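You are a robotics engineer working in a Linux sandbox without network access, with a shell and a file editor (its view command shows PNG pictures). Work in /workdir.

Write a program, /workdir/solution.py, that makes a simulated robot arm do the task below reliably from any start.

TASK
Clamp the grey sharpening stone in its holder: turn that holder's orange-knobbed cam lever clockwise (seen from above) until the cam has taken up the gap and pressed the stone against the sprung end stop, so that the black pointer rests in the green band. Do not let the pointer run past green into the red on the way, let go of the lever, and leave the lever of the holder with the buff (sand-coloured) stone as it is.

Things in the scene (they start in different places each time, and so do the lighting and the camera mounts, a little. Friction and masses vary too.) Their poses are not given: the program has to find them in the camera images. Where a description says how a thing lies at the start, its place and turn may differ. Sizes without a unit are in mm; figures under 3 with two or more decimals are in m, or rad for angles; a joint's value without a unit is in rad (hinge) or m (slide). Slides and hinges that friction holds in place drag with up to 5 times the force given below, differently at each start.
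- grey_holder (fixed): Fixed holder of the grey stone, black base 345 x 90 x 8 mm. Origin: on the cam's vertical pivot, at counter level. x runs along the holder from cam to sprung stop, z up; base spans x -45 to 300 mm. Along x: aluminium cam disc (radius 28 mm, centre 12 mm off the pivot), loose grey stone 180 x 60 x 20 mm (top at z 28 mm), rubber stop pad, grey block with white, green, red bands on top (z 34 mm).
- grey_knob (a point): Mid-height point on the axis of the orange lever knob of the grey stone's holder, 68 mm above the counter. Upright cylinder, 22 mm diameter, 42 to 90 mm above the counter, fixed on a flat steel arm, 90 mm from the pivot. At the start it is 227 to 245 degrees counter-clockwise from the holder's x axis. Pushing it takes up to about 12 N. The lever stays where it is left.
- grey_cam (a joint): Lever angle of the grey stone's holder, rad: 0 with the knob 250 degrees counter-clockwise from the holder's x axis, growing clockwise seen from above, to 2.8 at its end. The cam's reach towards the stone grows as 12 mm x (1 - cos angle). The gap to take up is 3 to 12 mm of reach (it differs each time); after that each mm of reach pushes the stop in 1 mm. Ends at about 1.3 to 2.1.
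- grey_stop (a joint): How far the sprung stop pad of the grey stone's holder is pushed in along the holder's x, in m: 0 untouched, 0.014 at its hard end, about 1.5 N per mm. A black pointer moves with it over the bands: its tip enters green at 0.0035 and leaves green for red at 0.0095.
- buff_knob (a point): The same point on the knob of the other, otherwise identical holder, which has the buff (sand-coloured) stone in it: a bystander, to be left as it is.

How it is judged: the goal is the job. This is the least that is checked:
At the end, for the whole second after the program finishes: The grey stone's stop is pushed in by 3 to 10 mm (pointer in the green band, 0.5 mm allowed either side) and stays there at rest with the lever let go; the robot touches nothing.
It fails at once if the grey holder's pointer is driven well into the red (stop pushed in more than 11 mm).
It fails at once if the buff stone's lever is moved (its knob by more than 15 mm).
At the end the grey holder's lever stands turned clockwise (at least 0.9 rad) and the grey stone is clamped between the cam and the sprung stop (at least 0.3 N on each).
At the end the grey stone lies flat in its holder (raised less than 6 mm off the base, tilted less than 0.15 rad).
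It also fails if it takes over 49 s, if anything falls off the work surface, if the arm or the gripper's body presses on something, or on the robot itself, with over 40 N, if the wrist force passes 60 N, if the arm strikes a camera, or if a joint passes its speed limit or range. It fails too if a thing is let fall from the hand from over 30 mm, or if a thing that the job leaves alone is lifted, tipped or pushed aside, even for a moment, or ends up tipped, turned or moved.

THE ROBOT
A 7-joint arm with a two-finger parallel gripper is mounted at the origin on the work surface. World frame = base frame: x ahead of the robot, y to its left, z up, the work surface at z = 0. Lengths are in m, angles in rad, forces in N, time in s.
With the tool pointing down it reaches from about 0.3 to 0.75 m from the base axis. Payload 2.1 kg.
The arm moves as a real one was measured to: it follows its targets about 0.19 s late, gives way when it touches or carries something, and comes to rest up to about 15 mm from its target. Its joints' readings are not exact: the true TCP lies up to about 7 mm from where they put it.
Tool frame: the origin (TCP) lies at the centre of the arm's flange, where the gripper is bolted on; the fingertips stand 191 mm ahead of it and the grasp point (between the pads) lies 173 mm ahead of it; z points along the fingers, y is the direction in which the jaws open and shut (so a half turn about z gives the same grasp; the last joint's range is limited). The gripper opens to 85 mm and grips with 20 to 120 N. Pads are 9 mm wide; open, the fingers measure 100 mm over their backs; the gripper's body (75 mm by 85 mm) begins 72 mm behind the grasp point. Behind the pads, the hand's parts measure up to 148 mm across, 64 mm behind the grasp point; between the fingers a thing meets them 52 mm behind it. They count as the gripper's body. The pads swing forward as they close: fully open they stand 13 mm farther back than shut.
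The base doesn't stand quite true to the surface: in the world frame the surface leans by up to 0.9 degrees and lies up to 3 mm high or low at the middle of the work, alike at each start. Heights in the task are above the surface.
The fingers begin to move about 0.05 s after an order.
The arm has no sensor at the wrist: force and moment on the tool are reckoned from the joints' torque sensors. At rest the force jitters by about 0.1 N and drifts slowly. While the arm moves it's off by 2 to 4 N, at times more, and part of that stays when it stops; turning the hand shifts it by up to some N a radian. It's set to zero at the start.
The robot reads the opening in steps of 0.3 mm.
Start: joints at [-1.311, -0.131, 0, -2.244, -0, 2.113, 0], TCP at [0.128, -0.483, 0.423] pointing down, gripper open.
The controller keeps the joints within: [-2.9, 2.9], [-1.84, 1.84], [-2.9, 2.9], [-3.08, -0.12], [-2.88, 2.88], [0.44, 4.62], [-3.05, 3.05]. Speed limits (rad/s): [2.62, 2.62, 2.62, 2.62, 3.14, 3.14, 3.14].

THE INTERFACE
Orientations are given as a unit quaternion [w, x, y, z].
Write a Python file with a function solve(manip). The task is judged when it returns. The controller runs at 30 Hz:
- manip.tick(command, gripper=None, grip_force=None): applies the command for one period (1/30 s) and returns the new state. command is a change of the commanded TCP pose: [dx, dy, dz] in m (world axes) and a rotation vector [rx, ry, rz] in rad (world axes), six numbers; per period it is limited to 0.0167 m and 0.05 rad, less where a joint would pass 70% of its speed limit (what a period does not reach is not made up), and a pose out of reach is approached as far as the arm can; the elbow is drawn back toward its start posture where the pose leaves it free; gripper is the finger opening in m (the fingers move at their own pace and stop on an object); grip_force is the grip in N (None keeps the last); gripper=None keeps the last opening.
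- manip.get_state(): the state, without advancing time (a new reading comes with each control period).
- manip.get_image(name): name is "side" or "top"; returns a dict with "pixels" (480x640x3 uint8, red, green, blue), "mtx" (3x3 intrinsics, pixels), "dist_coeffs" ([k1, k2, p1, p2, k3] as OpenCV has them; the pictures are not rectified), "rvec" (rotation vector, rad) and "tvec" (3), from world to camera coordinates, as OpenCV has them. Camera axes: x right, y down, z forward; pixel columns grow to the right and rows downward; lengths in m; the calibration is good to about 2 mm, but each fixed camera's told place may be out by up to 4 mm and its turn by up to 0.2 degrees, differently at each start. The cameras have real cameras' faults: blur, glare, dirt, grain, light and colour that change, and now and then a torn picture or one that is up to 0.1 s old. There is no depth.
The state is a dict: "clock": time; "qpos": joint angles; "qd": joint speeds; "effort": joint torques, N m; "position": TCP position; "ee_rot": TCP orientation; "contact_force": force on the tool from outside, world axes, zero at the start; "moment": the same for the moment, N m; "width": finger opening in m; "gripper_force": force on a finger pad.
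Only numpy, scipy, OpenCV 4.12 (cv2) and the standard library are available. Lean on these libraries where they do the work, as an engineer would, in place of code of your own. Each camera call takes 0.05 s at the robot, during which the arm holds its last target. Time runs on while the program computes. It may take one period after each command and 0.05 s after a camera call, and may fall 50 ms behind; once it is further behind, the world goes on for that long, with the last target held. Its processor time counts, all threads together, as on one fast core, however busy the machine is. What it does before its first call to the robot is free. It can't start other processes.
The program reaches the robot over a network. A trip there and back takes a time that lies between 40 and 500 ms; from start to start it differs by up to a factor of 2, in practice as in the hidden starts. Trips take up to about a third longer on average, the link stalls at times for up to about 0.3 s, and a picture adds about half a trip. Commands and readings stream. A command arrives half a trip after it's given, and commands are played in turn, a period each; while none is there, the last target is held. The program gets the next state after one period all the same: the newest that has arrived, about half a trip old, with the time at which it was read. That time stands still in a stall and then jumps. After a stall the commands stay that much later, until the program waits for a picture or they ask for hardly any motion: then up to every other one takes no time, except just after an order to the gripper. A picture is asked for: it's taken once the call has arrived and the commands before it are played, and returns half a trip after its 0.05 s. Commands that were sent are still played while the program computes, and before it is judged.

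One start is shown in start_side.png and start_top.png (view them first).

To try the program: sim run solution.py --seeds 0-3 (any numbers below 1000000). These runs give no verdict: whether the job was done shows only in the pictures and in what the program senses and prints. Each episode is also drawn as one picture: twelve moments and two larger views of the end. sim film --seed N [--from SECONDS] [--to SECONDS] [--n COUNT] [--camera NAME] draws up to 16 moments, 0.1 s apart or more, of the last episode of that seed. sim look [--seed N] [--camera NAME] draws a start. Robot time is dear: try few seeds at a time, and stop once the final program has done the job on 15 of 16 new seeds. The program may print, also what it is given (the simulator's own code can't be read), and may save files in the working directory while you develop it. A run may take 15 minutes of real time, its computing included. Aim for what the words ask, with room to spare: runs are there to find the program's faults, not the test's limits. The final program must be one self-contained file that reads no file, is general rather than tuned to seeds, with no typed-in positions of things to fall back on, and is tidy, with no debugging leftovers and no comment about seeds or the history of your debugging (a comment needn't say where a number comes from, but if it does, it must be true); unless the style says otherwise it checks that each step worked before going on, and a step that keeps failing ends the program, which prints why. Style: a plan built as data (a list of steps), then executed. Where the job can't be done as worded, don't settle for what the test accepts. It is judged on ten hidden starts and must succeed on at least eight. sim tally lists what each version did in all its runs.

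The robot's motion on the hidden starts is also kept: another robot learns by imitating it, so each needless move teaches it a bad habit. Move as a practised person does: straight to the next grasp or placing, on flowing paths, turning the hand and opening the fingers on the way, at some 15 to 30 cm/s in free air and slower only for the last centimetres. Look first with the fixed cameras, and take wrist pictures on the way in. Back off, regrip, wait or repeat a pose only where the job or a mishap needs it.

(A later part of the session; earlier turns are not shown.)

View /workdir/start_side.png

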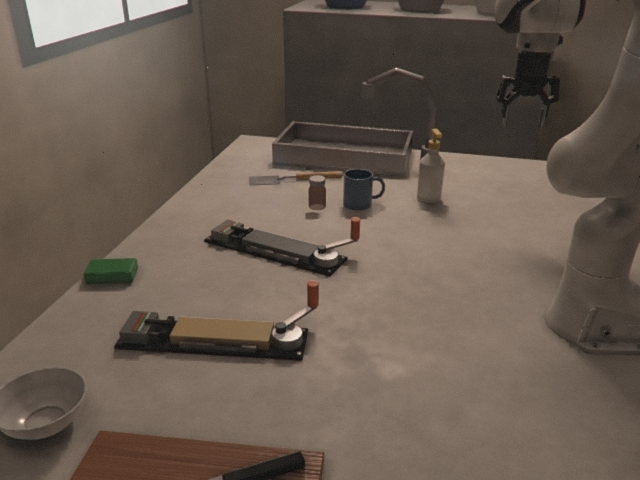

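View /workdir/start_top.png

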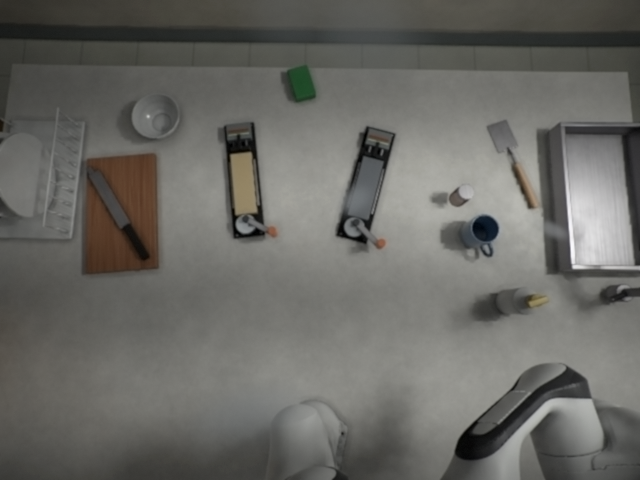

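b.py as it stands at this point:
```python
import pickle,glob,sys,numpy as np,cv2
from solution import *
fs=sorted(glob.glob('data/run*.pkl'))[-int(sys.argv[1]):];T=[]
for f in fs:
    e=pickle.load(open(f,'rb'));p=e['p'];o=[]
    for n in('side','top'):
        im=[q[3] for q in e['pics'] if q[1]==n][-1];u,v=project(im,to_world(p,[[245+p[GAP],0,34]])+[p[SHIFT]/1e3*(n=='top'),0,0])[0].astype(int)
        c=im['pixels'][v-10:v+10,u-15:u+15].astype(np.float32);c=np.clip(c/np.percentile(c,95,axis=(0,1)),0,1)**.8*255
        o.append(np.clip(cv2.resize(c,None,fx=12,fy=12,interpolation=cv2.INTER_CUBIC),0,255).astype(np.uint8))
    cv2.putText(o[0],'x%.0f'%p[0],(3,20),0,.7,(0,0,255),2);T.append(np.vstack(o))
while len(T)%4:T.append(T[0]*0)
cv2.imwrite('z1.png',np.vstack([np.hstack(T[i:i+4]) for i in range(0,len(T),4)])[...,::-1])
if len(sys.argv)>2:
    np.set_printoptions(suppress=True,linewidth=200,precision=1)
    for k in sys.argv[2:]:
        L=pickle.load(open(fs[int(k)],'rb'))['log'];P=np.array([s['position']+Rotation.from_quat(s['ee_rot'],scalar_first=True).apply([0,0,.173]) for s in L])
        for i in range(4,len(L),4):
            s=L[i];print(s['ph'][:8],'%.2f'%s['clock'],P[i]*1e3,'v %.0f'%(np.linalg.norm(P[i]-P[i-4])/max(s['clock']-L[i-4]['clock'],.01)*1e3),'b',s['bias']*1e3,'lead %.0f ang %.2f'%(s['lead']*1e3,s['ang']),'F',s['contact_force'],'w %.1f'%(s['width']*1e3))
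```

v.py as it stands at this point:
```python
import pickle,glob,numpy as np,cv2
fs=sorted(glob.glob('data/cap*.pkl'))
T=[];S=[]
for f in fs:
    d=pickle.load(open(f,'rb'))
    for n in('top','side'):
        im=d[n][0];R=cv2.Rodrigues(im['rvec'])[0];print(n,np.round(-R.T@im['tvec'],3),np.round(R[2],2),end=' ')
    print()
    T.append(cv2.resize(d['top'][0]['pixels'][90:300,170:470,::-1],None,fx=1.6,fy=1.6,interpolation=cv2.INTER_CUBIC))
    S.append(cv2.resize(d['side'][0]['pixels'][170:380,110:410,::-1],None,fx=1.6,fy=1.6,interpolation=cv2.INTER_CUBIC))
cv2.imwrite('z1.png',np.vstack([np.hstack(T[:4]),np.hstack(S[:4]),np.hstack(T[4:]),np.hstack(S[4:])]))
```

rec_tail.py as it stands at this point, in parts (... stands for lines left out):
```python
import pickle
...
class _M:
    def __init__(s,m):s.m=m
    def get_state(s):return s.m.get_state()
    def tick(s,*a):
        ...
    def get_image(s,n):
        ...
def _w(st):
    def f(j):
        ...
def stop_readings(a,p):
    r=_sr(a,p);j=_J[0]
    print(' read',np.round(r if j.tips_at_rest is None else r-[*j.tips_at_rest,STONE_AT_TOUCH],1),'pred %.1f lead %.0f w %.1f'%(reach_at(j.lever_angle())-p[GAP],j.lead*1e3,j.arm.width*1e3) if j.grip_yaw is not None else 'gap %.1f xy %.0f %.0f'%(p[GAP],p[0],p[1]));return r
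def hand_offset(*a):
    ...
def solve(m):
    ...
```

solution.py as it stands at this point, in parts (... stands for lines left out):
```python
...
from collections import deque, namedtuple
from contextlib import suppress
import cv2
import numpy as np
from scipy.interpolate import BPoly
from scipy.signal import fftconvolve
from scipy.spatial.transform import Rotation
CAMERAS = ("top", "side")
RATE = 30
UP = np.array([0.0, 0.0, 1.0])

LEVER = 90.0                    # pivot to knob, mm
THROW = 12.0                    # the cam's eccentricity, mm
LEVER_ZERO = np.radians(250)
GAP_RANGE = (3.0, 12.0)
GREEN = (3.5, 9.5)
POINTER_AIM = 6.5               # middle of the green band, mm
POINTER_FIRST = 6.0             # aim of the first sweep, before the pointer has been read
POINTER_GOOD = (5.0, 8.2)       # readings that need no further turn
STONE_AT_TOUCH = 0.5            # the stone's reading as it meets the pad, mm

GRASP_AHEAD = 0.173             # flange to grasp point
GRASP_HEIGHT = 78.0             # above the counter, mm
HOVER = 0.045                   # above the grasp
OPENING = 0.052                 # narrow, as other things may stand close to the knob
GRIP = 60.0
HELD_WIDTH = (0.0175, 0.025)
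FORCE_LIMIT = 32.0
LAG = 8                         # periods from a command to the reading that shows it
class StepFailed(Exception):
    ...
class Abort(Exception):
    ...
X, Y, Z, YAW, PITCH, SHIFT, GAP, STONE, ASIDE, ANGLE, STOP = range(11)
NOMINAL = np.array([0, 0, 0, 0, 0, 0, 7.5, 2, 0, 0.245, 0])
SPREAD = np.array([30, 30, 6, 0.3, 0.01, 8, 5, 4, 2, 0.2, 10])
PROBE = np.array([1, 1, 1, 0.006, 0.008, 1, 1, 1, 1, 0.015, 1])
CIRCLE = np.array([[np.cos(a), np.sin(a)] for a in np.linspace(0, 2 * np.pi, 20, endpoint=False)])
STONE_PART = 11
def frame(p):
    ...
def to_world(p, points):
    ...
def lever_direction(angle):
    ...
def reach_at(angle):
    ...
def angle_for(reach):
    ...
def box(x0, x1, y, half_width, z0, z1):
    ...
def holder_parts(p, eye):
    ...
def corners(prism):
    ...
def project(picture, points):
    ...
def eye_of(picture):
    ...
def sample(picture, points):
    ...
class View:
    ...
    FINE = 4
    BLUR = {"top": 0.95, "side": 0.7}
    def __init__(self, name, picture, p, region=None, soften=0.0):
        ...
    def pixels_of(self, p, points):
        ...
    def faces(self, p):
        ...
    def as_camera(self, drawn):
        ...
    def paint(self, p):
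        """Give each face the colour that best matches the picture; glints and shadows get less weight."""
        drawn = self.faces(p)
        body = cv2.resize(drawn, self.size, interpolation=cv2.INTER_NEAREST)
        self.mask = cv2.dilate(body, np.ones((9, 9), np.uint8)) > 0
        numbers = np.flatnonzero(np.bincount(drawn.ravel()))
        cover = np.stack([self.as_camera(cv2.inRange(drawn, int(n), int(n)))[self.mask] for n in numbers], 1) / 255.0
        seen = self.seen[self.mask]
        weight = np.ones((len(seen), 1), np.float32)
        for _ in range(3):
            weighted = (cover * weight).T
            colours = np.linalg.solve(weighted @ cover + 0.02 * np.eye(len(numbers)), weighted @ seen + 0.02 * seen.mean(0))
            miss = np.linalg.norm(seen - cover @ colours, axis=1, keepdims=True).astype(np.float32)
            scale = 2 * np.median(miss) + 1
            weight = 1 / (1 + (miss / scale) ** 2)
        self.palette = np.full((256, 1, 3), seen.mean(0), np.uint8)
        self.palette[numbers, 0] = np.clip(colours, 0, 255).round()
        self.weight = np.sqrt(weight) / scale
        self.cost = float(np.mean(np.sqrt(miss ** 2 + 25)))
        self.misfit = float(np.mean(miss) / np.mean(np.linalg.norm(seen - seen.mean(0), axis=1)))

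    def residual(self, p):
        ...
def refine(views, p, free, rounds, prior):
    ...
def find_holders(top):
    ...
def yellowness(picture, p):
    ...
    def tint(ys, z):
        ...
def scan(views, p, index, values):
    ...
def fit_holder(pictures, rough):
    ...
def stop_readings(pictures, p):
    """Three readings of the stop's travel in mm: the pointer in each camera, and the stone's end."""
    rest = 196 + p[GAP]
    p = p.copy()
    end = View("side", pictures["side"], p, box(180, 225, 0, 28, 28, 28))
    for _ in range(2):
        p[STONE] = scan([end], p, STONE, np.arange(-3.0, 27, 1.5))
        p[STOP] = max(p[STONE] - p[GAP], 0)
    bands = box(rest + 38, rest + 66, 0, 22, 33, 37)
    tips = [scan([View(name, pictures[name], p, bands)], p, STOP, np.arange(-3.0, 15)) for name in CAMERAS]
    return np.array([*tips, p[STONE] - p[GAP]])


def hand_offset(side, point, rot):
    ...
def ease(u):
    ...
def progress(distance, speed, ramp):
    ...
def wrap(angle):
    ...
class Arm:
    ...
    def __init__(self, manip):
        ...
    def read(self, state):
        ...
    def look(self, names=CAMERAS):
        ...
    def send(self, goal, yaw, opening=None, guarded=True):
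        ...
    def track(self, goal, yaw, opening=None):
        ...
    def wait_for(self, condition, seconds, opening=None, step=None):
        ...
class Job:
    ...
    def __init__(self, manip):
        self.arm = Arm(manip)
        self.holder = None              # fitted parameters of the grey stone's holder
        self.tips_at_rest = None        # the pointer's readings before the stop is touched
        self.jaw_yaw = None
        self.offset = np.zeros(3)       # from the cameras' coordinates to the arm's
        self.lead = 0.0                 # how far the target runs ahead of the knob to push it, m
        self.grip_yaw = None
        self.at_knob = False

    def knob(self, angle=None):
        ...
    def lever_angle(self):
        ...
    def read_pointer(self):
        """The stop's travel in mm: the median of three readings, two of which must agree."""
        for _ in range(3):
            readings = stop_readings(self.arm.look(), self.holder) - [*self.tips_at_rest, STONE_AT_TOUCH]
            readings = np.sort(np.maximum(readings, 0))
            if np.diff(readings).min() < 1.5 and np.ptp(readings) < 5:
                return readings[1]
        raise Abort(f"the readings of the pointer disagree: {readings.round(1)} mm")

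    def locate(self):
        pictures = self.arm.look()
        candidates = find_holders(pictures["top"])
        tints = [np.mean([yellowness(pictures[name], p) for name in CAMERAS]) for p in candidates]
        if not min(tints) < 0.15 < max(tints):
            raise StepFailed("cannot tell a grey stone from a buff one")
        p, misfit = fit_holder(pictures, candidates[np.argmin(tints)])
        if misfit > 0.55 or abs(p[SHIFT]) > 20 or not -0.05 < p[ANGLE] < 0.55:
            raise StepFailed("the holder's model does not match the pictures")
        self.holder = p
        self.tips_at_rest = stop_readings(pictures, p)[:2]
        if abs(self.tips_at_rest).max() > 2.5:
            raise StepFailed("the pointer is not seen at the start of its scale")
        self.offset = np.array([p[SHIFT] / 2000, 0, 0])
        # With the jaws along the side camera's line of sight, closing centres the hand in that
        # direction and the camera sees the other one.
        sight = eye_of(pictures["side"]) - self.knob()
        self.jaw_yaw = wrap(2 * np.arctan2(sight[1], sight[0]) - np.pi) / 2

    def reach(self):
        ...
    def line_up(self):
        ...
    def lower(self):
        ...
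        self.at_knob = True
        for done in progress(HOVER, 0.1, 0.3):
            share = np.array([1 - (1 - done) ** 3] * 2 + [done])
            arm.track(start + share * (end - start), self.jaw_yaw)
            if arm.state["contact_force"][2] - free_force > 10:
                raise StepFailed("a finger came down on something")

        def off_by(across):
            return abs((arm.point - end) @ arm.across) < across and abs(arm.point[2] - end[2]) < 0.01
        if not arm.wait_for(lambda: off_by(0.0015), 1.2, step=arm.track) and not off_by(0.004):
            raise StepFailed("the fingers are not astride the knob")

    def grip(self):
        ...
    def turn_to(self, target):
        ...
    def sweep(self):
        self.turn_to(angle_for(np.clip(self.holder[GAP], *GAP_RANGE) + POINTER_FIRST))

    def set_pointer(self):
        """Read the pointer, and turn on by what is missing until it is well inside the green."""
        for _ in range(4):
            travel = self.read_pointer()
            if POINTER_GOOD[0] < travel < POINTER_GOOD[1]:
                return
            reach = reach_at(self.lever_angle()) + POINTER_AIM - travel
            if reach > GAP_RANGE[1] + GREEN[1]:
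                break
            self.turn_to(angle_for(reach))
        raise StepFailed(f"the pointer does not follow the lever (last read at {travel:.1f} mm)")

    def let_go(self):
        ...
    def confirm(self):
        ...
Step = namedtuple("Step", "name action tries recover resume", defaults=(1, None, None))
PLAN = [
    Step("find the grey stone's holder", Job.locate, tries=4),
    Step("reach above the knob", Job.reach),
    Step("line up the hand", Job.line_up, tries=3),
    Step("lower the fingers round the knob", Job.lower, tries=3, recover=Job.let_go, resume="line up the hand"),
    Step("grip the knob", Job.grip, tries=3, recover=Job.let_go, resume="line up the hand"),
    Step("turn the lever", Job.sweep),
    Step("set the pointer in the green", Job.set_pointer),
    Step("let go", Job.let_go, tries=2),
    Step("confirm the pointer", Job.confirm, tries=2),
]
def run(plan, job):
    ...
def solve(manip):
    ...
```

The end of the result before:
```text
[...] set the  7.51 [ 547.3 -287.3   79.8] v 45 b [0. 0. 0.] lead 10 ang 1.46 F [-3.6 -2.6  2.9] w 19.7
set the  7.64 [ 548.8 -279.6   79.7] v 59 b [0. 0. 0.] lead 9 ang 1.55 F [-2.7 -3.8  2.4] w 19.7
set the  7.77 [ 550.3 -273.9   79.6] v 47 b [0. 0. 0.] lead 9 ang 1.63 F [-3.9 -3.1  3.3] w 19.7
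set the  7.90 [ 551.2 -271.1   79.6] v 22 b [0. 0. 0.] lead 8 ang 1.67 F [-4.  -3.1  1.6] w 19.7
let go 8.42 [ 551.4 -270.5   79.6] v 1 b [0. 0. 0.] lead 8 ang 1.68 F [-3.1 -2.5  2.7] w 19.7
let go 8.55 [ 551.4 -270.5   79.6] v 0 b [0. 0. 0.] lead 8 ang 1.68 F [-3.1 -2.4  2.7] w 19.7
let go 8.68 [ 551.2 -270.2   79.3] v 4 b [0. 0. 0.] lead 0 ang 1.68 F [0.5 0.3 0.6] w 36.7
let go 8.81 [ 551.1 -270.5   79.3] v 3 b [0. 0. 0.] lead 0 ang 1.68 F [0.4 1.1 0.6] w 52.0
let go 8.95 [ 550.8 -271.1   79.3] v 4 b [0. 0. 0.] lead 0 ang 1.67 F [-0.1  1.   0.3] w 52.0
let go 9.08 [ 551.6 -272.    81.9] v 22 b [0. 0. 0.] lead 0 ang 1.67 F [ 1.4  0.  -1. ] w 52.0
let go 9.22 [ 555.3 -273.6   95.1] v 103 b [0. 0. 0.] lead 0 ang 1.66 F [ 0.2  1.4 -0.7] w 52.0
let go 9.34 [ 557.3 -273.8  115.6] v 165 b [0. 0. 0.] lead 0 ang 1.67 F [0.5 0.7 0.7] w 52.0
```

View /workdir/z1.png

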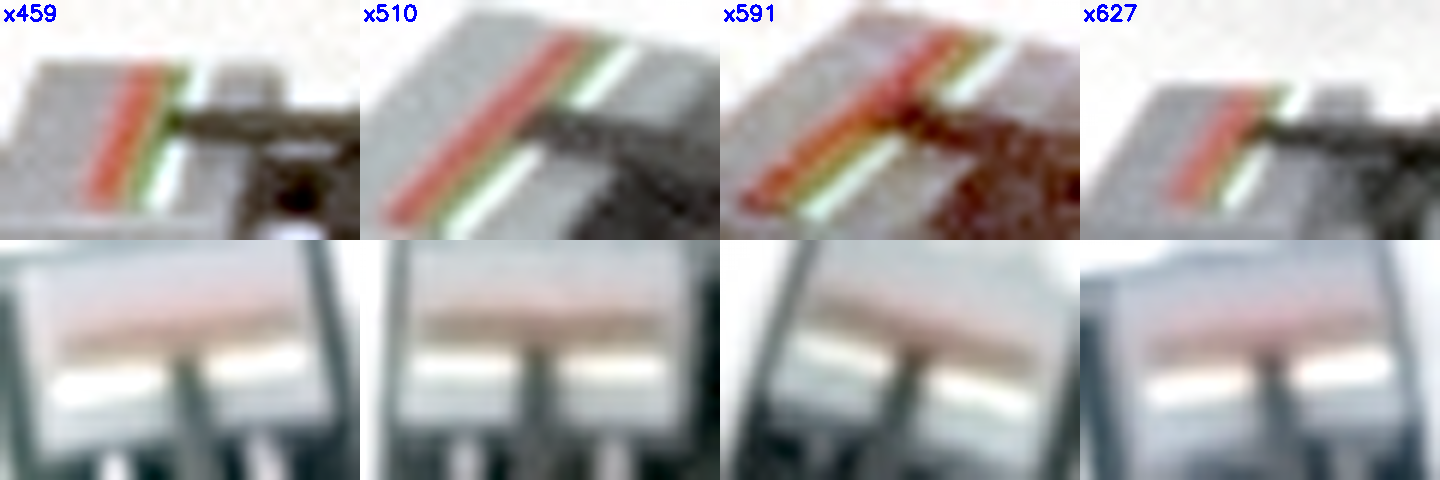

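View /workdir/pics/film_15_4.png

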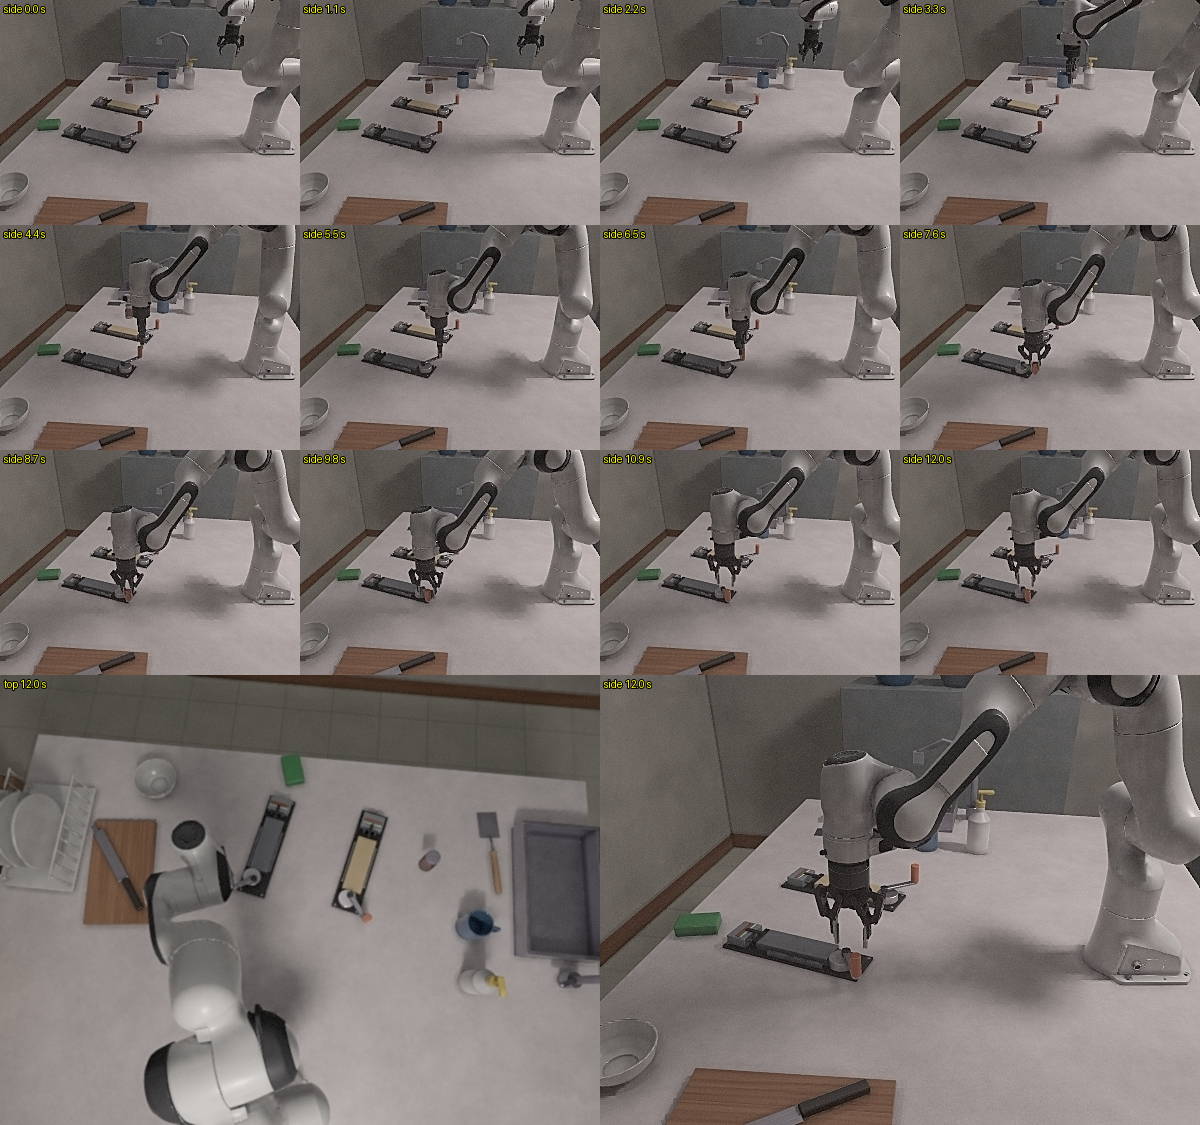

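```bash
cd /workdir; python3 - <<'E'
s=open('solution.py').read()
old=s[s.index('        """The stop\'s travel in mm: the median'):s.index("        raise Abort(f\"the readings of the pointer")]
s=s.replace(old,'''        """The stop's travel in mm: the median of three readings.

        If they scatter, the pictures are taken again; then two that agree will do, as one view may be blocked.
        """
        for scatter in (3.5, np.inf, np.inf):
            readings = stop_readings(self.arm.look(), self.holder) - [*self.tips_at_rest, STONE_AT_TOUCH]
            readings = np.sort(np.maximum(readings, 0))
            if np.diff(readings).min() < 2.0 and np.ptp(readings) < scatter:
                return readings[1]
''')
s=s.replace("def off_by(across):","def astride(slack):").replace("@ arm.across) < across and","@ arm.across) < slack and").replace("off_by(","astride(")
open('solution.py','w').write(s)
import pickle,glob,numpy as np,cv2
for f in sorted(glob.glob('data/cap*.pkl')):
    d=pickle.load(open(f,'rb'))
    for n in('top','side'):
        I=[cv2.GaussianBlur(i['pixels'].astype(np.float32).mean(2),(0,0),1) for i in d[n]];print(n,[round(float(abs(I[k]-I[k-1]).mean(1).max()),1) for k in range(3)],end=' ')
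    print()
E
cat solution.py rec_tail.py > dev.py; sim run dev.py --seeds 10-15; python3 b.py 6
```

View /workdir/z1.png

```text
top [0.6, 0.5, 0.5] side [0.9, 0.7, 0.8] 
top [2.1, 3.2, 3.1] side [2.6, 0.6, 2.8] 
top [0.5, 1.2, 0.7] side [13.6, 5.8, 11.2] 
top [0.2, 0.4, 0.4] side [0.6, 3.6, 3.6] 
top [5.8, 3.2, 3.7] side [22.3, 20.4, 7.1] 
top [0.4, 0.4, 0.2] side [1.9, 0.9, 1.4] 
top [7.2, 4.1, 3.9] side [7.2, 2.6, 6.3] 
top [1.4, 1.5, 0.8] side [3.9, 8.7, 9.8] 
seed 10: ran (12.64 s, 1.41 s of it while the program computed)
  peaks (forces smoothed over 0.04 s; joint_speed as a share of its limit): {'wrist_N': 9.57, 'joint_speed': 0.42}
  printed:
     read [ 0.4  1.3 -5.5] gap 8.1 xy 512 118
     read [4.8 3.2 4.5] pred 5.7 lead 7 w 20.3
     read [9.  5.  7.1] pred 7.4 lead 11 w 20.3
     read [5.6 5.9 6.6] pred 7.4 lead 11 w 20.3
     read [9.  5.2 6.7] pred 8.2 lead 0 w 52.0
     read [9.  5.1 6.6] pred 8.1 lead 0 w 52.0
    Done: the pointer rests at 6.6 mm (green is 3.5 to 9.5 mm).
    locate 0.2 | reach 4.1 | hand -6.2 q 0.65 | line_up 4.2 | lower 5.1 | err [ 1.  -0.6  7.6] | grip 5.4 | w 20.3 off [6.4 2.4 0. ] | sweep 7.4 | set_pointer 9.4 | let_go 10.6 | confirm 11.2
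seed 11: ran (12.68 s, 1.2 s of it while the program computed)
  peaks (forces smoothed over 0.04 s; joint_speed as a share of its limit): {'wrist_N': 12.99, 'joint_speed': 0.39}
  printed:
     read [ 2.3  0.2 -3.5] gap 6.8 xy 613 244
     read [4.8 4.8 6.1] pred 5.6 lead 14 w 19.7
     read [7.8 6.5 8.1] pred 7.1 lead 19 w 19.7
     read [7.5 6.8 7.7] pred 7.8 lead 0 w 52.0
    Done: the pointer rests at 7.5 mm (green is 3.5 to 9.5 mm).
    locate 0.2 | reach 4.5 | hand -3.0 q 0.72 | line_up 4.7 | lower 5.7 | err [-1.2 -0.5 -0.4] | grip 6.0 | w 20.3 off [5.7 3.7 0. ] | sweep 8.3 | set_pointer 9.8 | let_go 11.0 | confirm 11.3
seed 12: ran (10.47 s, 0.89 s of it while the program computed)
  peaks (forces smoothed over 0.04 s; joint_speed as a share of its limit): {'wrist_N': 11.74, 'joint_speed': 0.4}
  printed:
     read [-1.2  0.  -7.2] gap 11.0 xy 602 -334
     read [6.3 3.8 6.5] pred 5.7 lead 22 w 19.7
     read [6.5 3.7 6.7] pred 6.3 lead 0 w 52.0
    Done: the pointer rests at 6.5 mm (green is 3.5 to 9.5 mm).
    locate 0.2 | reach 3.3 | hand 0.5 q 0.70 | line_up 3.6 | lower 4.4 | err [ 1.9 -2.7  7.4] | grip 4.7 | w 19.7 off [ 2.1 -2.9 -0. ] | sweep 7.4 | set_pointer 7.7 | let_go 8.8 | confirm 9.1
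seed 13: ran (10.99 s, 1.04 s of it while the program computed)
  peaks (forces smoothed over 0.04 s; joint_speed as a share of its limit): {'wrist_N': 9.38, 'joint_speed': 0.41}
  printed:
     read [ 0.7 -0.5 -1.6] gap 2.8 xy 568 -179
     read [4.5 1.4 3.9] pred 5.8 lead 11 w 20.0
     read [7.1 7.5 5.9] pred 8.0 lead 14 w 20.0
     read [7.  7.2 5.9] pred 7.9 lead 0 w 52.0
    Done: the pointer rests at 7.0 mm (green is 3.5 to 9.5 mm).
    locate 0.2 | reach 3.3 | hand -6.2 q 0.49 | line_up 3.4 | lower 4.3 | err [ 1.6 -0.6  4. ] | grip 4.6 | w 20.0 off [ 7.5 -0.8  0. ] | sweep 6.5 | set_pointer 8.2 | let_go 9.3 | confirm 9.6
seed 14: ran (10.91 s, 1.13 s of it while the program computed)
  peaks (forces smoothed over 0.04 s; joint_speed as a share of its limit): {'wrist_N': 9.88, 'joint_speed': 0.42}
  printed:
     read [-0.1 -0.4 -4.9] gap 9.6 xy 525 -122
     read [11.7  6.1  7.7] pred 5.6 lead 8 w 19.7
     read [11.8  6.   7.7] pred 5.6 lead 8 w 19.7
     read [11.8  6.1  7.7] pred 5.6 lead 0 w 52.0
     read [11.7  6.   7.7] pred 5.5 lead 0 w 52.0
    Done: the pointer rests at 7.7 mm (green is 3.5 to 9.5 mm).
    locate 0.3 | reach 3.4 | hand -4.0 q 0.71 | line_up 3.5 | lower 4.4 | err [ 1.4 -0.6  8.5] | grip 4.8 | w 19.7 off [ 5.3 -1.8  0. ] | sweep 6.9 | set_pointer 7.6 | let_go 8.8 | confirm 9.5
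seed 15: ran (11.37 s, 1.34 s of it while the program computed)
  peaks (forces smoothed over 0.04 s; joint_speed as a share of its limit): {'wrist_N': 9.65, 'joint_speed': 0.41}
  printed:
     read [-0.3 -0.5 -0.3] gap 4.3 xy 516 178
     read [5.2 1.5 6.4] pred 5.6 lead 7 w 20.0
     read [5.2 1.5 6.5] pred 5.6 lead 7 w 20.0
     read [5.2 1.5 6.4] pred 6.4 lead 0 w 52.0
     read [5.2 1.5 6.5] pred 6.3 lead 0 w 52.0
    Done: the pointer rests at 5.2 mm (green is 3.5 to 9.5 mm).
    locate 0.2 | reach 4.3 | hand -8.8 q 0.69 | line_up 4.4 | lower 5.2 | err [ 0.  -0.8  9.4] | grip 5.5 | w 20.3 off [8. 2. 0.] | sweep 7.4 | set_pointer 8.2 | let_go 9.3 | confirm 9.9
seed 10 drawn, picture: /workdir/pics/film_21_10.png
seed 11 drawn, picture: /workdir/pics/film_21_11.png
seed 12 drawn, picture: /workdir/pics/film_21_12.png
seed 13 drawn, picture: /workdir/pics/film_21_13.png
seed 14 drawn, picture: /workdir/pics/film_21_14.png
seed 15 drawn, picture: /workdir/pics/film_21_15.png
6 run
```

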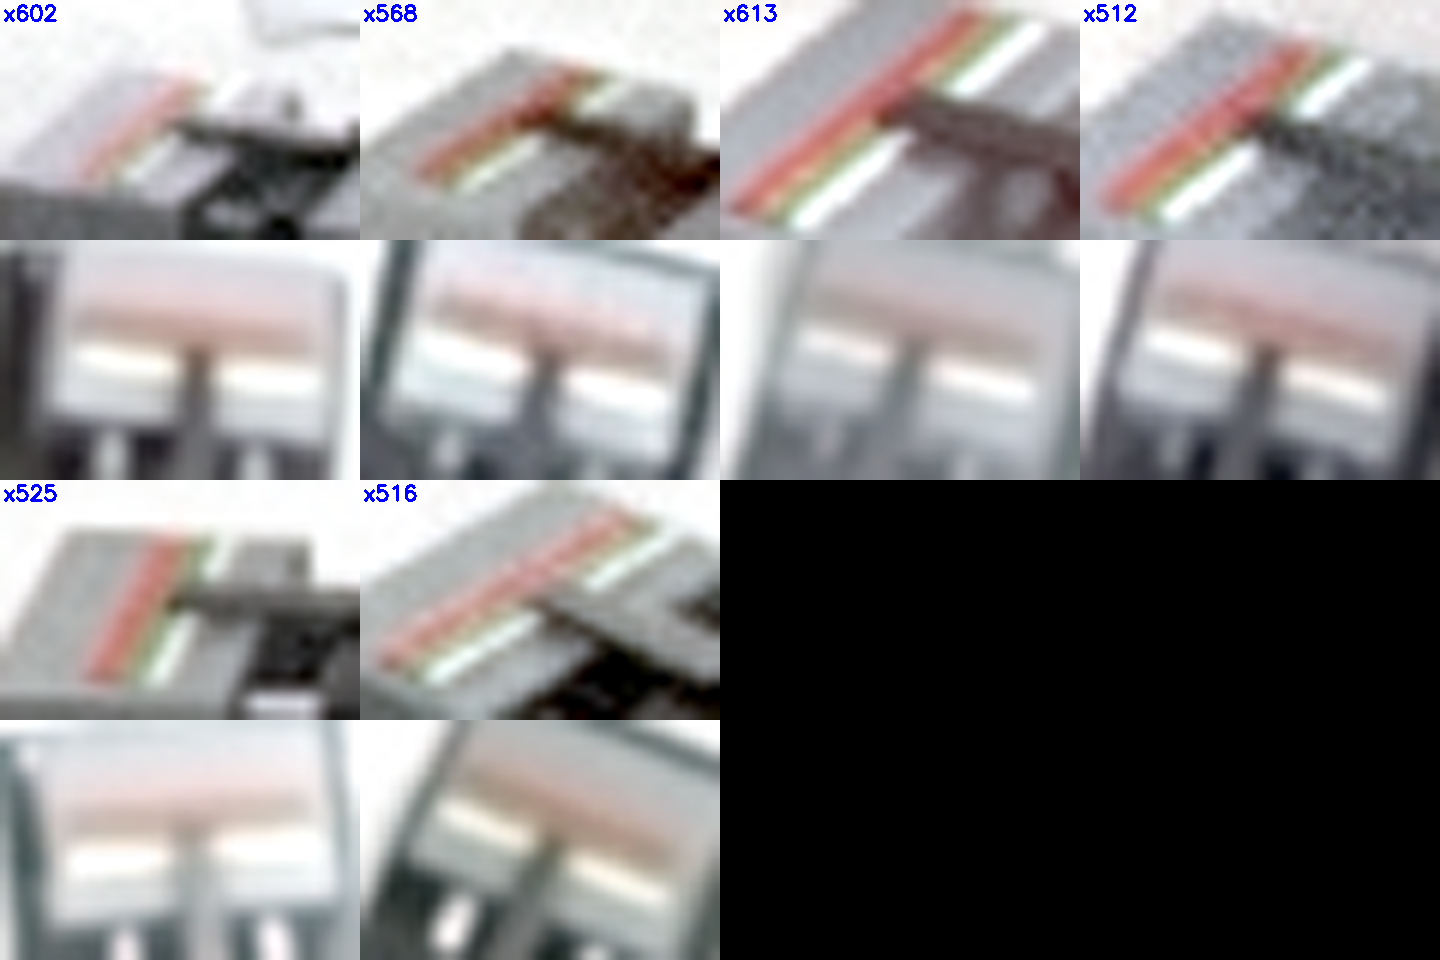

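```bash
cd /workdir; cat > t4.py <<'E'
import pickle,glob,time,numpy as np,cv2
from solution import *
cv2.setNumThreads(1)
np.set_printoptions(suppress=True,linewidth=220,precision=1,floatmode='fixed')
def cues(P,p,G):
    o=[];r=196+p[GAP];q=p.copy()
    for n in CAMERAS[::-1]:
        v=View(n,P[n],p,box(180,225,0,24,28,28))
        for _ in range(2):
            st=scan([v],q,STONE,np.arange(-3.0,27,1.5))
            if n=='side':q[STONE]=st;q[STOP]=max(st-p[GAP]-.5,0)
        o.append(st-G[n])
    for n in CAMERAS[::-1]:
        o.append(scan([View(n,P[n],p,box(r-2,r+32,0,30,28,28))],q,STOP,np.arange(-4.,15)))
    for n in CAMERAS[::-1]:
        o.append(scan([View(n,P[n],p,box(r+38,r+66,0,22,33,37))],q,STOP,np.arange(-4.,15)))
    for n in CAMERAS[::-1]:
        o.append(scan([View(n,P[n],p,box(r-2,r+66,0,30,28,37))],q,STOP,np.arange(-4.,15)))
    return np.array(o)
print('stone s,t | pad s,t | tip s,t | all s,t')
def go(name,p,sets):
    G={n:scan([View(n,sets[0][0][n],p,box(225,290,0,30,32,36))],p,GAP,np.arange(-1.,16)) for n in CAMERAS};c0=cues(sets[0][0],p,G);print(name,'gap %.1f'%p[GAP],np.array([G['side'],G['top']]),'start',c0);c0[:2]=0
    for P,pr in sets[1:]:print('     pred %.1f'%pr,cues(P,p,G)-c0)
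for f in sorted(glob.glob('data/run*.pkl')):
    e=pickle.load(open(f,'rb'));p=e['p'];Q=[q for q in e['pics'] if not q[0].startswith('line')]
    go(f,p,[({a[1]:a[3],b[1]:b[3]},reach_at(e['log'][a[2]-1]['ang'])-p[GAP]) for a,b in zip(Q[::2],Q[1::2])])
for f in sorted(glob.glob('data/exp*.pkl')):
    e=pickle.load(open(f,'rb'));P0={n:e['d'][n][0] for n in CAMERAS};h=min(find_holders(P0['top']),key=lambda h:yellowness(P0['top'],h));p,_=fit_holder(P0,h)
    go(f,p,[(P0,0)]+[(q[2],0) for q in e['pics'][4:]])
E
OMP_NUM_THREADS=1 OPENBLAS_NUM_THREADS=1 python3 t4.py
```

```text
stone s,t | pad s,t | tip s,t | all s,t
data/run220232_4589.pkl gap 8.9 [9.0 8.8] start [-5.8 -4.7 -0.1 -0.3 -0.4 -0.4 -0.2 -0.3]
     pred 5.5 [6.7 5.0 4.7 2.5 5.6 5.8 4.9 3.2]
     pred 5.3 [6.6 5.7 4.9 3.5 5.5 6.9 5.1 4.4]
data/run220233_5100.pkl gap 8.7 [8.7 7.8] start [-5.6 -3.7  0.4 -1.7  0.9 -0.5  0.6 -0.4]
     pred 5.5 [6.3 8.1 5.5 5.6 4.3 6.4 5.4 4.4]
     pred 6.3 [6.3 8.2 5.5 5.8 4.3 6.4 5.3 4.6]
data/run220234_5907.pkl gap 11.9 [11.3 14.1] start [ -7.7 -10.6  -0.3  -0.7   0.1  -0.1  -0.1   0.2]
     pred 5.6 [7.9 4.8 7.0 7.0 6.4 7.1 6.9 6.7]
     pred 6.5 [7.7 4.8 6.9 7.1 6.1 7.2 6.8 6.7]
data/run220234_6270.pkl gap 4.3 [3.9 4.4] start [-3.0 -3.9  1.2 -0.8  0.3 -0.1  1.0  0.1]
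     pred 5.5 [4.5 2.9 2.9 0.3 2.6 2.5 2.7 2.5]
     pred 9.0 [7.9 6.2 5.6 3.9 5.6 7.2 5.7 7.5]
     pred 8.9 [7.8 6.2 5.5 3.9 5.7 7.3 5.6 7.5]
data/run220290_6020.pkl gap 11.0 [11.6 10.5] start [-7.8 -6.8  0.6 -1.0  0.0 -1.2  0.6 -1.0]
     pred 5.5 [6.4 7.1 5.2 5.6 3.8 6.3 4.1 5.9]
     pred 6.2 [6.6 7.0 5.4 5.9 3.7 6.5 4.2 6.7]
data/run220291_5684.pkl gap 2.8 [1.6 3.3] start [-0.5 -0.8 -1.1 -1.0 -0.5  0.7 -0.9  0.4]
     pred 5.7 [5.6 3.5 4.1 4.4 1.4 4.5 3.8 4.4]
     pred 7.8 [7.4 6.5 6.4 7.1 7.5 7.1 6.3 6.0]
     pred 8.0 [7.5 6.5 6.3 6.9 7.2 7.0 6.1 5.9]
data/run220293_6134.pkl gap 6.8 [ 6.6 10.4] start [-3.3 -5.9  0.2  3.7  0.2  2.3  0.1  3.0]
     pred 5.5 [6.8 1.7 5.3 3.4 4.8 4.8 5.4 4.1]
     pred 6.8 [8.7 4.7 7.2 6.5 6.5 7.8 7.3 5.7]
     pred 7.8 [8.4 4.0 7.1 7.0 6.8 7.5 7.1 5.9]
data/run220296_5115.pkl gap 8.1 [8.6 8.0] start [-6.1 -5.5  1.0 -1.0  1.3  0.4  1.0  0.0]
     pred 5.5 [4.4 5.7 4.3 3.9 3.2 4.8 4.8 5.1]
     pred 7.2 [7.1 7.9 5.9 7.0 5.0 9.0 6.4 6.1]
     pred 7.2 [6.5 7.8 6.0 6.0 5.9 5.6 6.3 5.4]
     pred 8.1 [6.7 8.0 6.0 6.1 5.2 9.0 6.2 5.7]
     pred 8.1 [6.5 7.9 6.0 6.0 5.1 9.0 6.2 5.4]
data/run220308_5249.pkl gap 9.6 [9.5 8.3] start [-4.7 -4.5  0.2 -1.8 -0.4 -0.1  0.0 -1.1]
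     pred 5.5 [ 8.3  8.5  6.7  5.8  6.1 11.7  6.6  7.5]
     pred 5.5 [ 8.2  8.3  6.6  5.7  6.0 11.8  6.6  7.4]
     pred 5.5 [ 8.3  8.7  6.6  5.9  6.1 11.8  6.6  7.2]
     pred 5.5 [ 8.2  8.7  6.7  5.8  6.0 11.7  6.6  7.0]
data/run220309_5159.pkl gap 4.3 [3.1 4.8] start [ 0.9 -1.6  0.7  0.0 -0.5 -0.3  0.8  0.0]
     pred 5.5 [7.9 5.0 4.4 4.0 1.5 5.2 4.4 4.4]
     pred 5.5 [8.0 5.0 4.4 3.8 1.5 5.2 4.3 4.3]
     pred 6.3 [7.9 4.9 4.5 3.9 1.5 5.2 4.6 4.3]
     pred 6.3 [7.9 4.9 4.6 3.9 1.5 5.2 4.6 4.4]
data/exp4591.pkl gap 8.9 [9.0 8.8] start [-5.8 -4.7 -0.1 -0.3 -0.4 -0.4 -0.2 -0.3]
     pred 0.0 [-3.4 -2.4  0.0 -1.1 -0.0 -0.4  0.0 -0.8]
     pred 0.0 [-1.1 -1.5 -0.1 -1.6  0.0 -0.5 -0.1 -0.9]
     pred 0.0 [ 0.3 -1.1 -0.4 -1.3  0.0 -0.5 -0.2 -0.9]
     pred 0.0 [ 2.0  0.4  0.5 -0.7  1.2  1.2  0.8  0.3]
     pred 0.0 [2.0 1.0 0.8 0.1 1.3 1.4 0.9 0.8]
data/exp5083.pkl gap 8.7 [8.7 7.8] start [-5.6 -3.7  0.4 -1.7  0.9 -0.5  0.6 -0.4]
     pred 0.0 [-0.6  1.1 -0.1 -1.0  0.0  0.1 -0.1 -0.1]
     pred 0.0 [1.9 3.8 1.3 2.3 1.1 2.6 1.2 2.1]
     pred 0.0 [4.0 5.5 3.3 3.1 1.8 3.3 3.2 2.8]
     pred 0.0 [6.1 7.2 5.2 5.3 4.0 6.1 5.1 4.4]
     pred 0.0 [6.1 7.0 5.2 5.0 4.0 5.6 5.1 4.2]
data/exp6264.pkl gap 4.3 [3.9 4.4] start [-3.0 -3.9  1.2 -0.8  0.3 -0.1  1.0  0.1]
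     pred 0.0 [-1.3 -2.4 -0.0  0.2 -0.0  0.0 -0.1  0.1]
     pred 0.0 [ 1.2 -0.4  0.1 -0.6 -0.0  0.0 -0.1  0.0]
     pred 0.0 [2.7 1.0 1.4 2.1 1.6 1.4 1.1 1.6]
     pred 0.0 [4.6 2.9 3.0 1.0 2.5 2.6 2.8 2.6]
     pred 0.0 [4.7 2.9 3.0 0.3 2.4 2.6 2.7 2.8]
```

```bash
cd /workdir; python3 - <<'E'
s=open('solution.py').read()
def rep(a,b):
    global s
    assert a in s,a
    s=s.replace(a,b)
rep("the pointer in each camera, and the stone's end.","pad and pointer in each camera, and the stone's end.")
rep("box(180, 225, 0, 28, 28, 28)","box(180, 225, 0, 24, 28, 28)")
rep("p[STOP] = max(p[STONE] - p[GAP], 0)","p[STOP] = max(p[STONE] - p[GAP] - STONE_AT_TOUCH, 0)")
rep("""    bands = box(rest + 38, rest + 66, 0, 22, 33, 37)
    tips = [scan([View(name, pictures[name], p, bands)], p, STOP, np.arange(-3.0, 15)) for name in CAMERAS]
    return np.array([*tips, p[STONE] - p[GAP]])""","""    stop = box(rest - 2, rest + 66, 0, 30, 28, 37)
    travels = [scan([View(name, pictures[name], p, stop)], p, STOP, np.arange(-4.0, 15)) for name in CAMERAS]
    return np.array([*travels, p[STONE] - p[GAP] - STONE_AT_TOUCH])""")
rep("[*self.tips_at_rest, STONE_AT_TOUCH]","[*self.tips_at_rest, 0]")
rep("abs(self.tips_at_rest).max()","abs(self.tips_at_rest).min()")
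rep("self.tips_at_rest = None        #","self.tips_at_rest = None     #")
rep("tips_at_rest","pointer_at_rest")
rep("STONE_AT_TOUCH = 0.5","STONE_AT_TOUCH = 0.9")
rep("POINTER_FIRST = 6.0             # aim of the first sweep, before the pointer has been read\n","")
rep("POINTER_FIRST","POINTER_AIM")
rep("(5.0, 8.2)","(4.8, 8.0)")
rep("""        self.cost = float(np.mean(np.sqrt(miss ** 2 + 25)))""","""        self.cost = float(np.mean(np.hypot(miss, 5)))""")
open('solution.py','w').write(s)
r=open('rec_tail.py').read().replace("tips_at_rest,STONE_AT_TOUCH","tips_at_rest,0").replace("tips_at_rest","pointer_at_rest");open('rec_tail.py','w').write(r)
import pickle,glob,numpy as np,cv2
fs=sorted(glob.glob('data/cap*.pkl'));o=[]
for k in(2,4):
    d=pickle.load(open(fs[k],'rb'));I=[i['pixels'].astype(np.float32) for i in d['side']]
    o.append(np.hstack([I[1],128+3*(I[1]-I[0]),128+3*(I[2]-I[0])]))
cv2.imwrite('z1.png',np.clip(np.vstack(o),0,255).astype(np.uint8)[...,::-1])
E
```

View /workdir/z1.png

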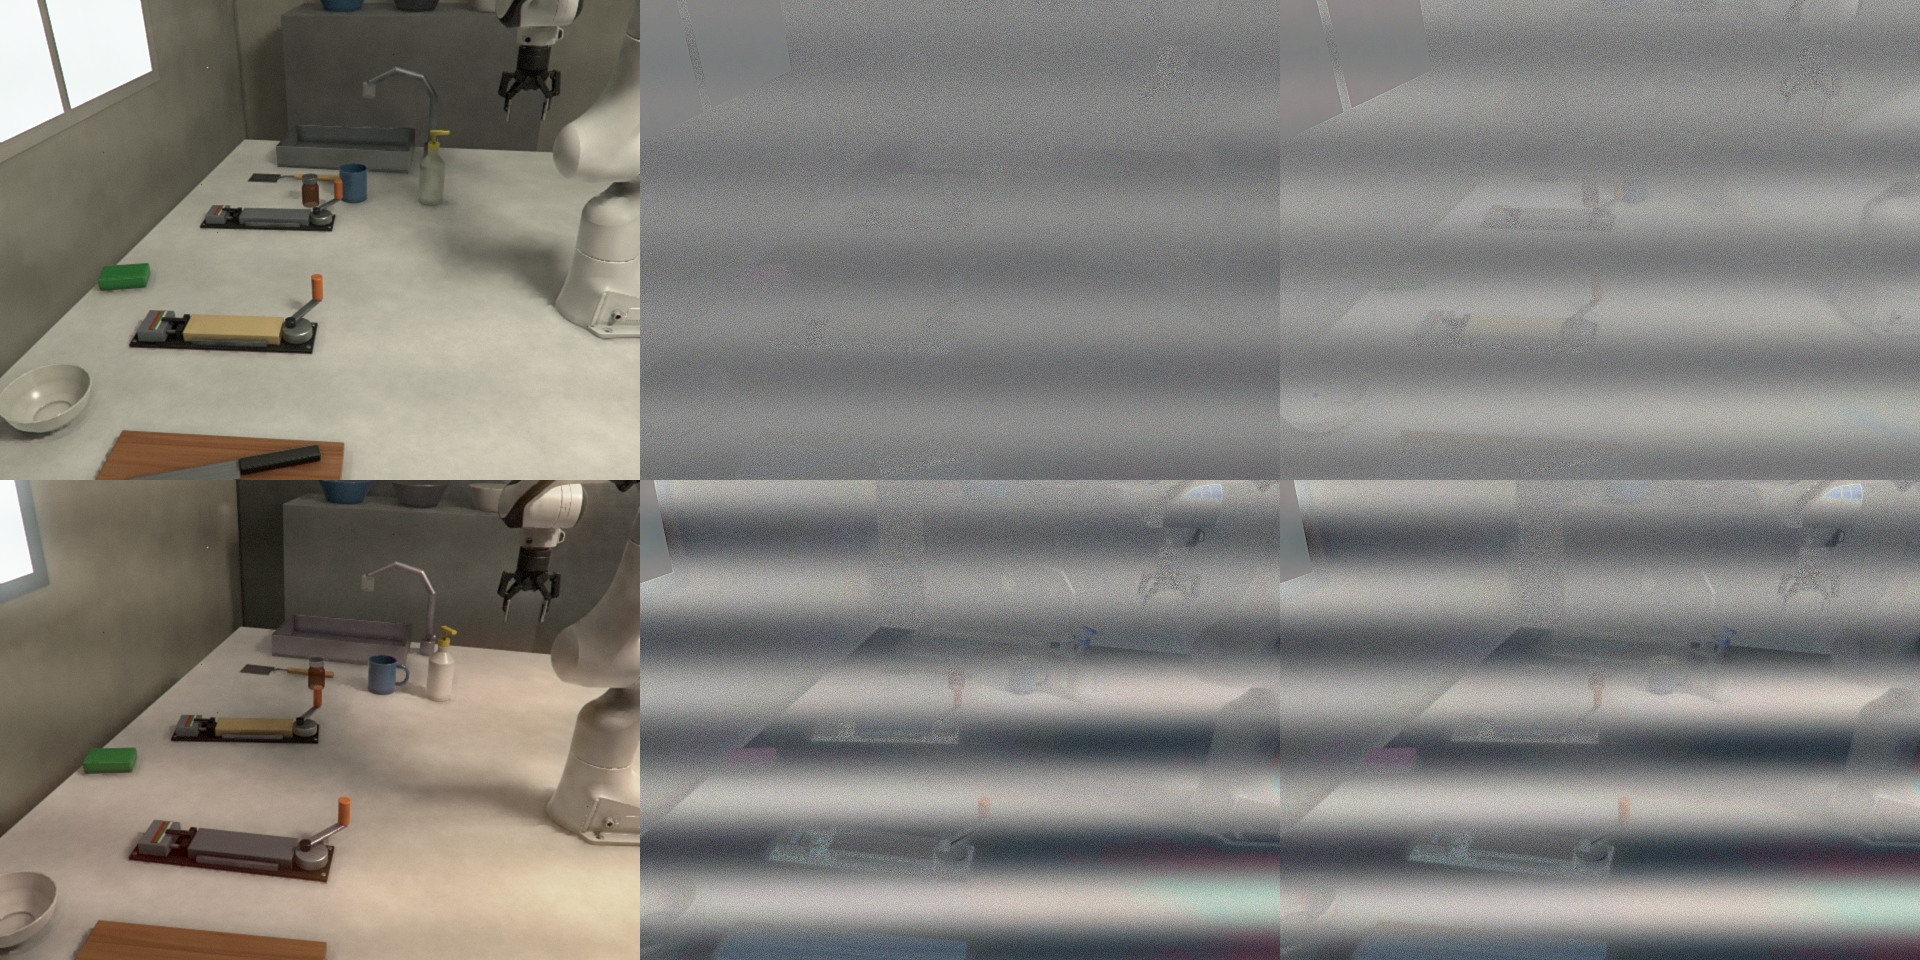

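```bash
cd /workdir; cat > t5.py <<'E'
import pickle,glob,numpy as np,cv2
from solution import *
np.set_printoptions(suppress=True,linewidth=220,precision=2);o=[]
for f in sorted(glob.glob('data/run*.pkl')):
    e=pickle.load(open(f,'rb'));P={q[1]:q[3] for q in e['pics'][:2]};H=find_holders(P['top'])
    for h in H:
        p,m=fit_holder(P,h);print(f[-8:-4],'tint %.2f misfit %.2f'%(np.mean([yellowness(P[n],h) for n in CAMERAS]),m),p[[X,Y,YAW,SHIFT,GAP,ANGLE]],p[:2]-h[:2],stop_readings(P,p))
        if p[Y]<-290:
            kn=to_world(p,[*90*lever_direction(p[ANGLE]),0]);yy,xx=np.meshgrid(np.arange(.2,-.25,-.001),np.arange(.2,-.3,-.001));q=sample(P['top'],np.dstack([xx+kn[0],yy+kn[1],0*xx+.088])).astype(np.uint8)
            for r in(34,50,74):cv2.circle(q,(200,200),r,(255,255,0))
            o.append(q)
cv2.imwrite('z1.png',np.hstack(o)[...,::-1])
E
python3 t5.py; sim film --seed 12 --from 3 --to 7 --n 8
```

View /workdir/z1.png

View /workdir/pics/film_21_12.png

```text
4589 tint -0.10 misfit 0.26 [ 458.92 -161.44    0.16    0.38    8.88    0.38] [-0.15 -0.5 ] [-0.22 -0.19 -6.55]
4589 tint 0.33 misfit 0.23 [504.86 196.64  -0.3    0.04   9.02   0.18] [-0.88 -1.76] [-1.77  0.55 -5.71]
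5100 tint 0.39 misfit 0.27 [ 558.53 -173.26   -0.51   -2.25    5.11    0.38] [ 2.95 -3.01] [-1.44  0.78 -3.01]
5100 tint -0.08 misfit 0.30 [510.09 176.45  -0.12  -1.12   8.67   0.29] [3.89 1.12] [-0.54  0.55 -6.49]
5907 tint 0.37 misfit 0.33 [ 569.09 -172.     -0.23   -3.7     2.4     0.31] [6.81 2.49] [-0.48 -0.01 -1.46]
5907 tint -0.14 misfit 0.37 [590.71 130.65  -0.2   -4.17  11.88   0.21] [4.43 2.14] [ 0.19 -0.2  -9.19]
6270 tint 0.38 misfit 0.20 [567.79 194.75   0.11  -0.73   0.53   0.14] [ 1.6  -1.92] [-0.12  0.06 -2.17]
6270 tint -0.08 misfit 0.34 [ 627.04 -293.47    0.1    -0.09    4.25    0.23] [0.85 1.85] [ 0.1   1.02 -4.4 ]
6020 tint 0.34 misfit 0.29 [559.09 248.5   -0.09  -1.65   5.16   0.22] [ 1.89 -1.83] [ 0.07  0.19 -2.  ]
6020 tint -0.06 misfit 0.27 [ 602.12 -333.85   -0.1    -5.85   10.95    0.22] [5.92 0.83] [-1.12  0.55 -8.  ]
5684 tint -0.06 misfit 0.25 [ 568.49 -178.72   -0.26    4.12    2.81    0.23] [-4.36 -1.72] [ 0.35 -1.01 -2.57]
5684 tint 0.37 misfit 0.23 [621.94 243.25  -0.22   4.92   7.66   0.26] [-0.34  0.74] [ 1.34  0.94 -7.13]
6134 tint 0.31 misfit 0.42 [ 492.38 -212.09   -0.01   -7.02    7.39    0.32] [ 7.88 -2.09] [-1.12 -0.22 -7.07]
6134 tint -0.10 misfit 0.48 [613.4  244.48  -0.2  -10.69   6.81   0.32] [9.12 1.97] [ 2.99  0.14 -4.42]
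5115 tint 0.32 misfit 0.25 [ 571.25 -222.      0.12    0.16    3.45    0.14] [ 2.05 -4.67] [-0.1   0.12 -1.92]
5115 tint -0.11 misfit 0.35 [511.6  118.11  -0.24   1.41   8.1    0.39] [-1.25 -1.89] [-0.    1.   -6.42]
5249 tint 0.33 misfit 0.30 [558.17 135.54   0.22  -2.5   12.12   0.13] [1.89 0.05] [ 0.07 -0.18 -8.35]
5249 tint -0.07 misfit 0.33 [ 524.9  -122.12    0.11   -2.01    9.59    0.21] [ 0.7 -0.8] [-1.08  0.03 -5.66]
5159 tint -0.05 misfit 0.29 [515.9  178.28  -0.4    2.66   4.25   0.35] [-0.63  0.42] [-0.01  0.74 -1.15]
5159 tint 0.23 misfit 0.34 [ 579.13 -257.93    0.17    3.78    6.79    0.21] [-2.93 -0.98] [ 0.33  0.05 -4.41]
picture: /workdir/pics/part_0_12.png
```

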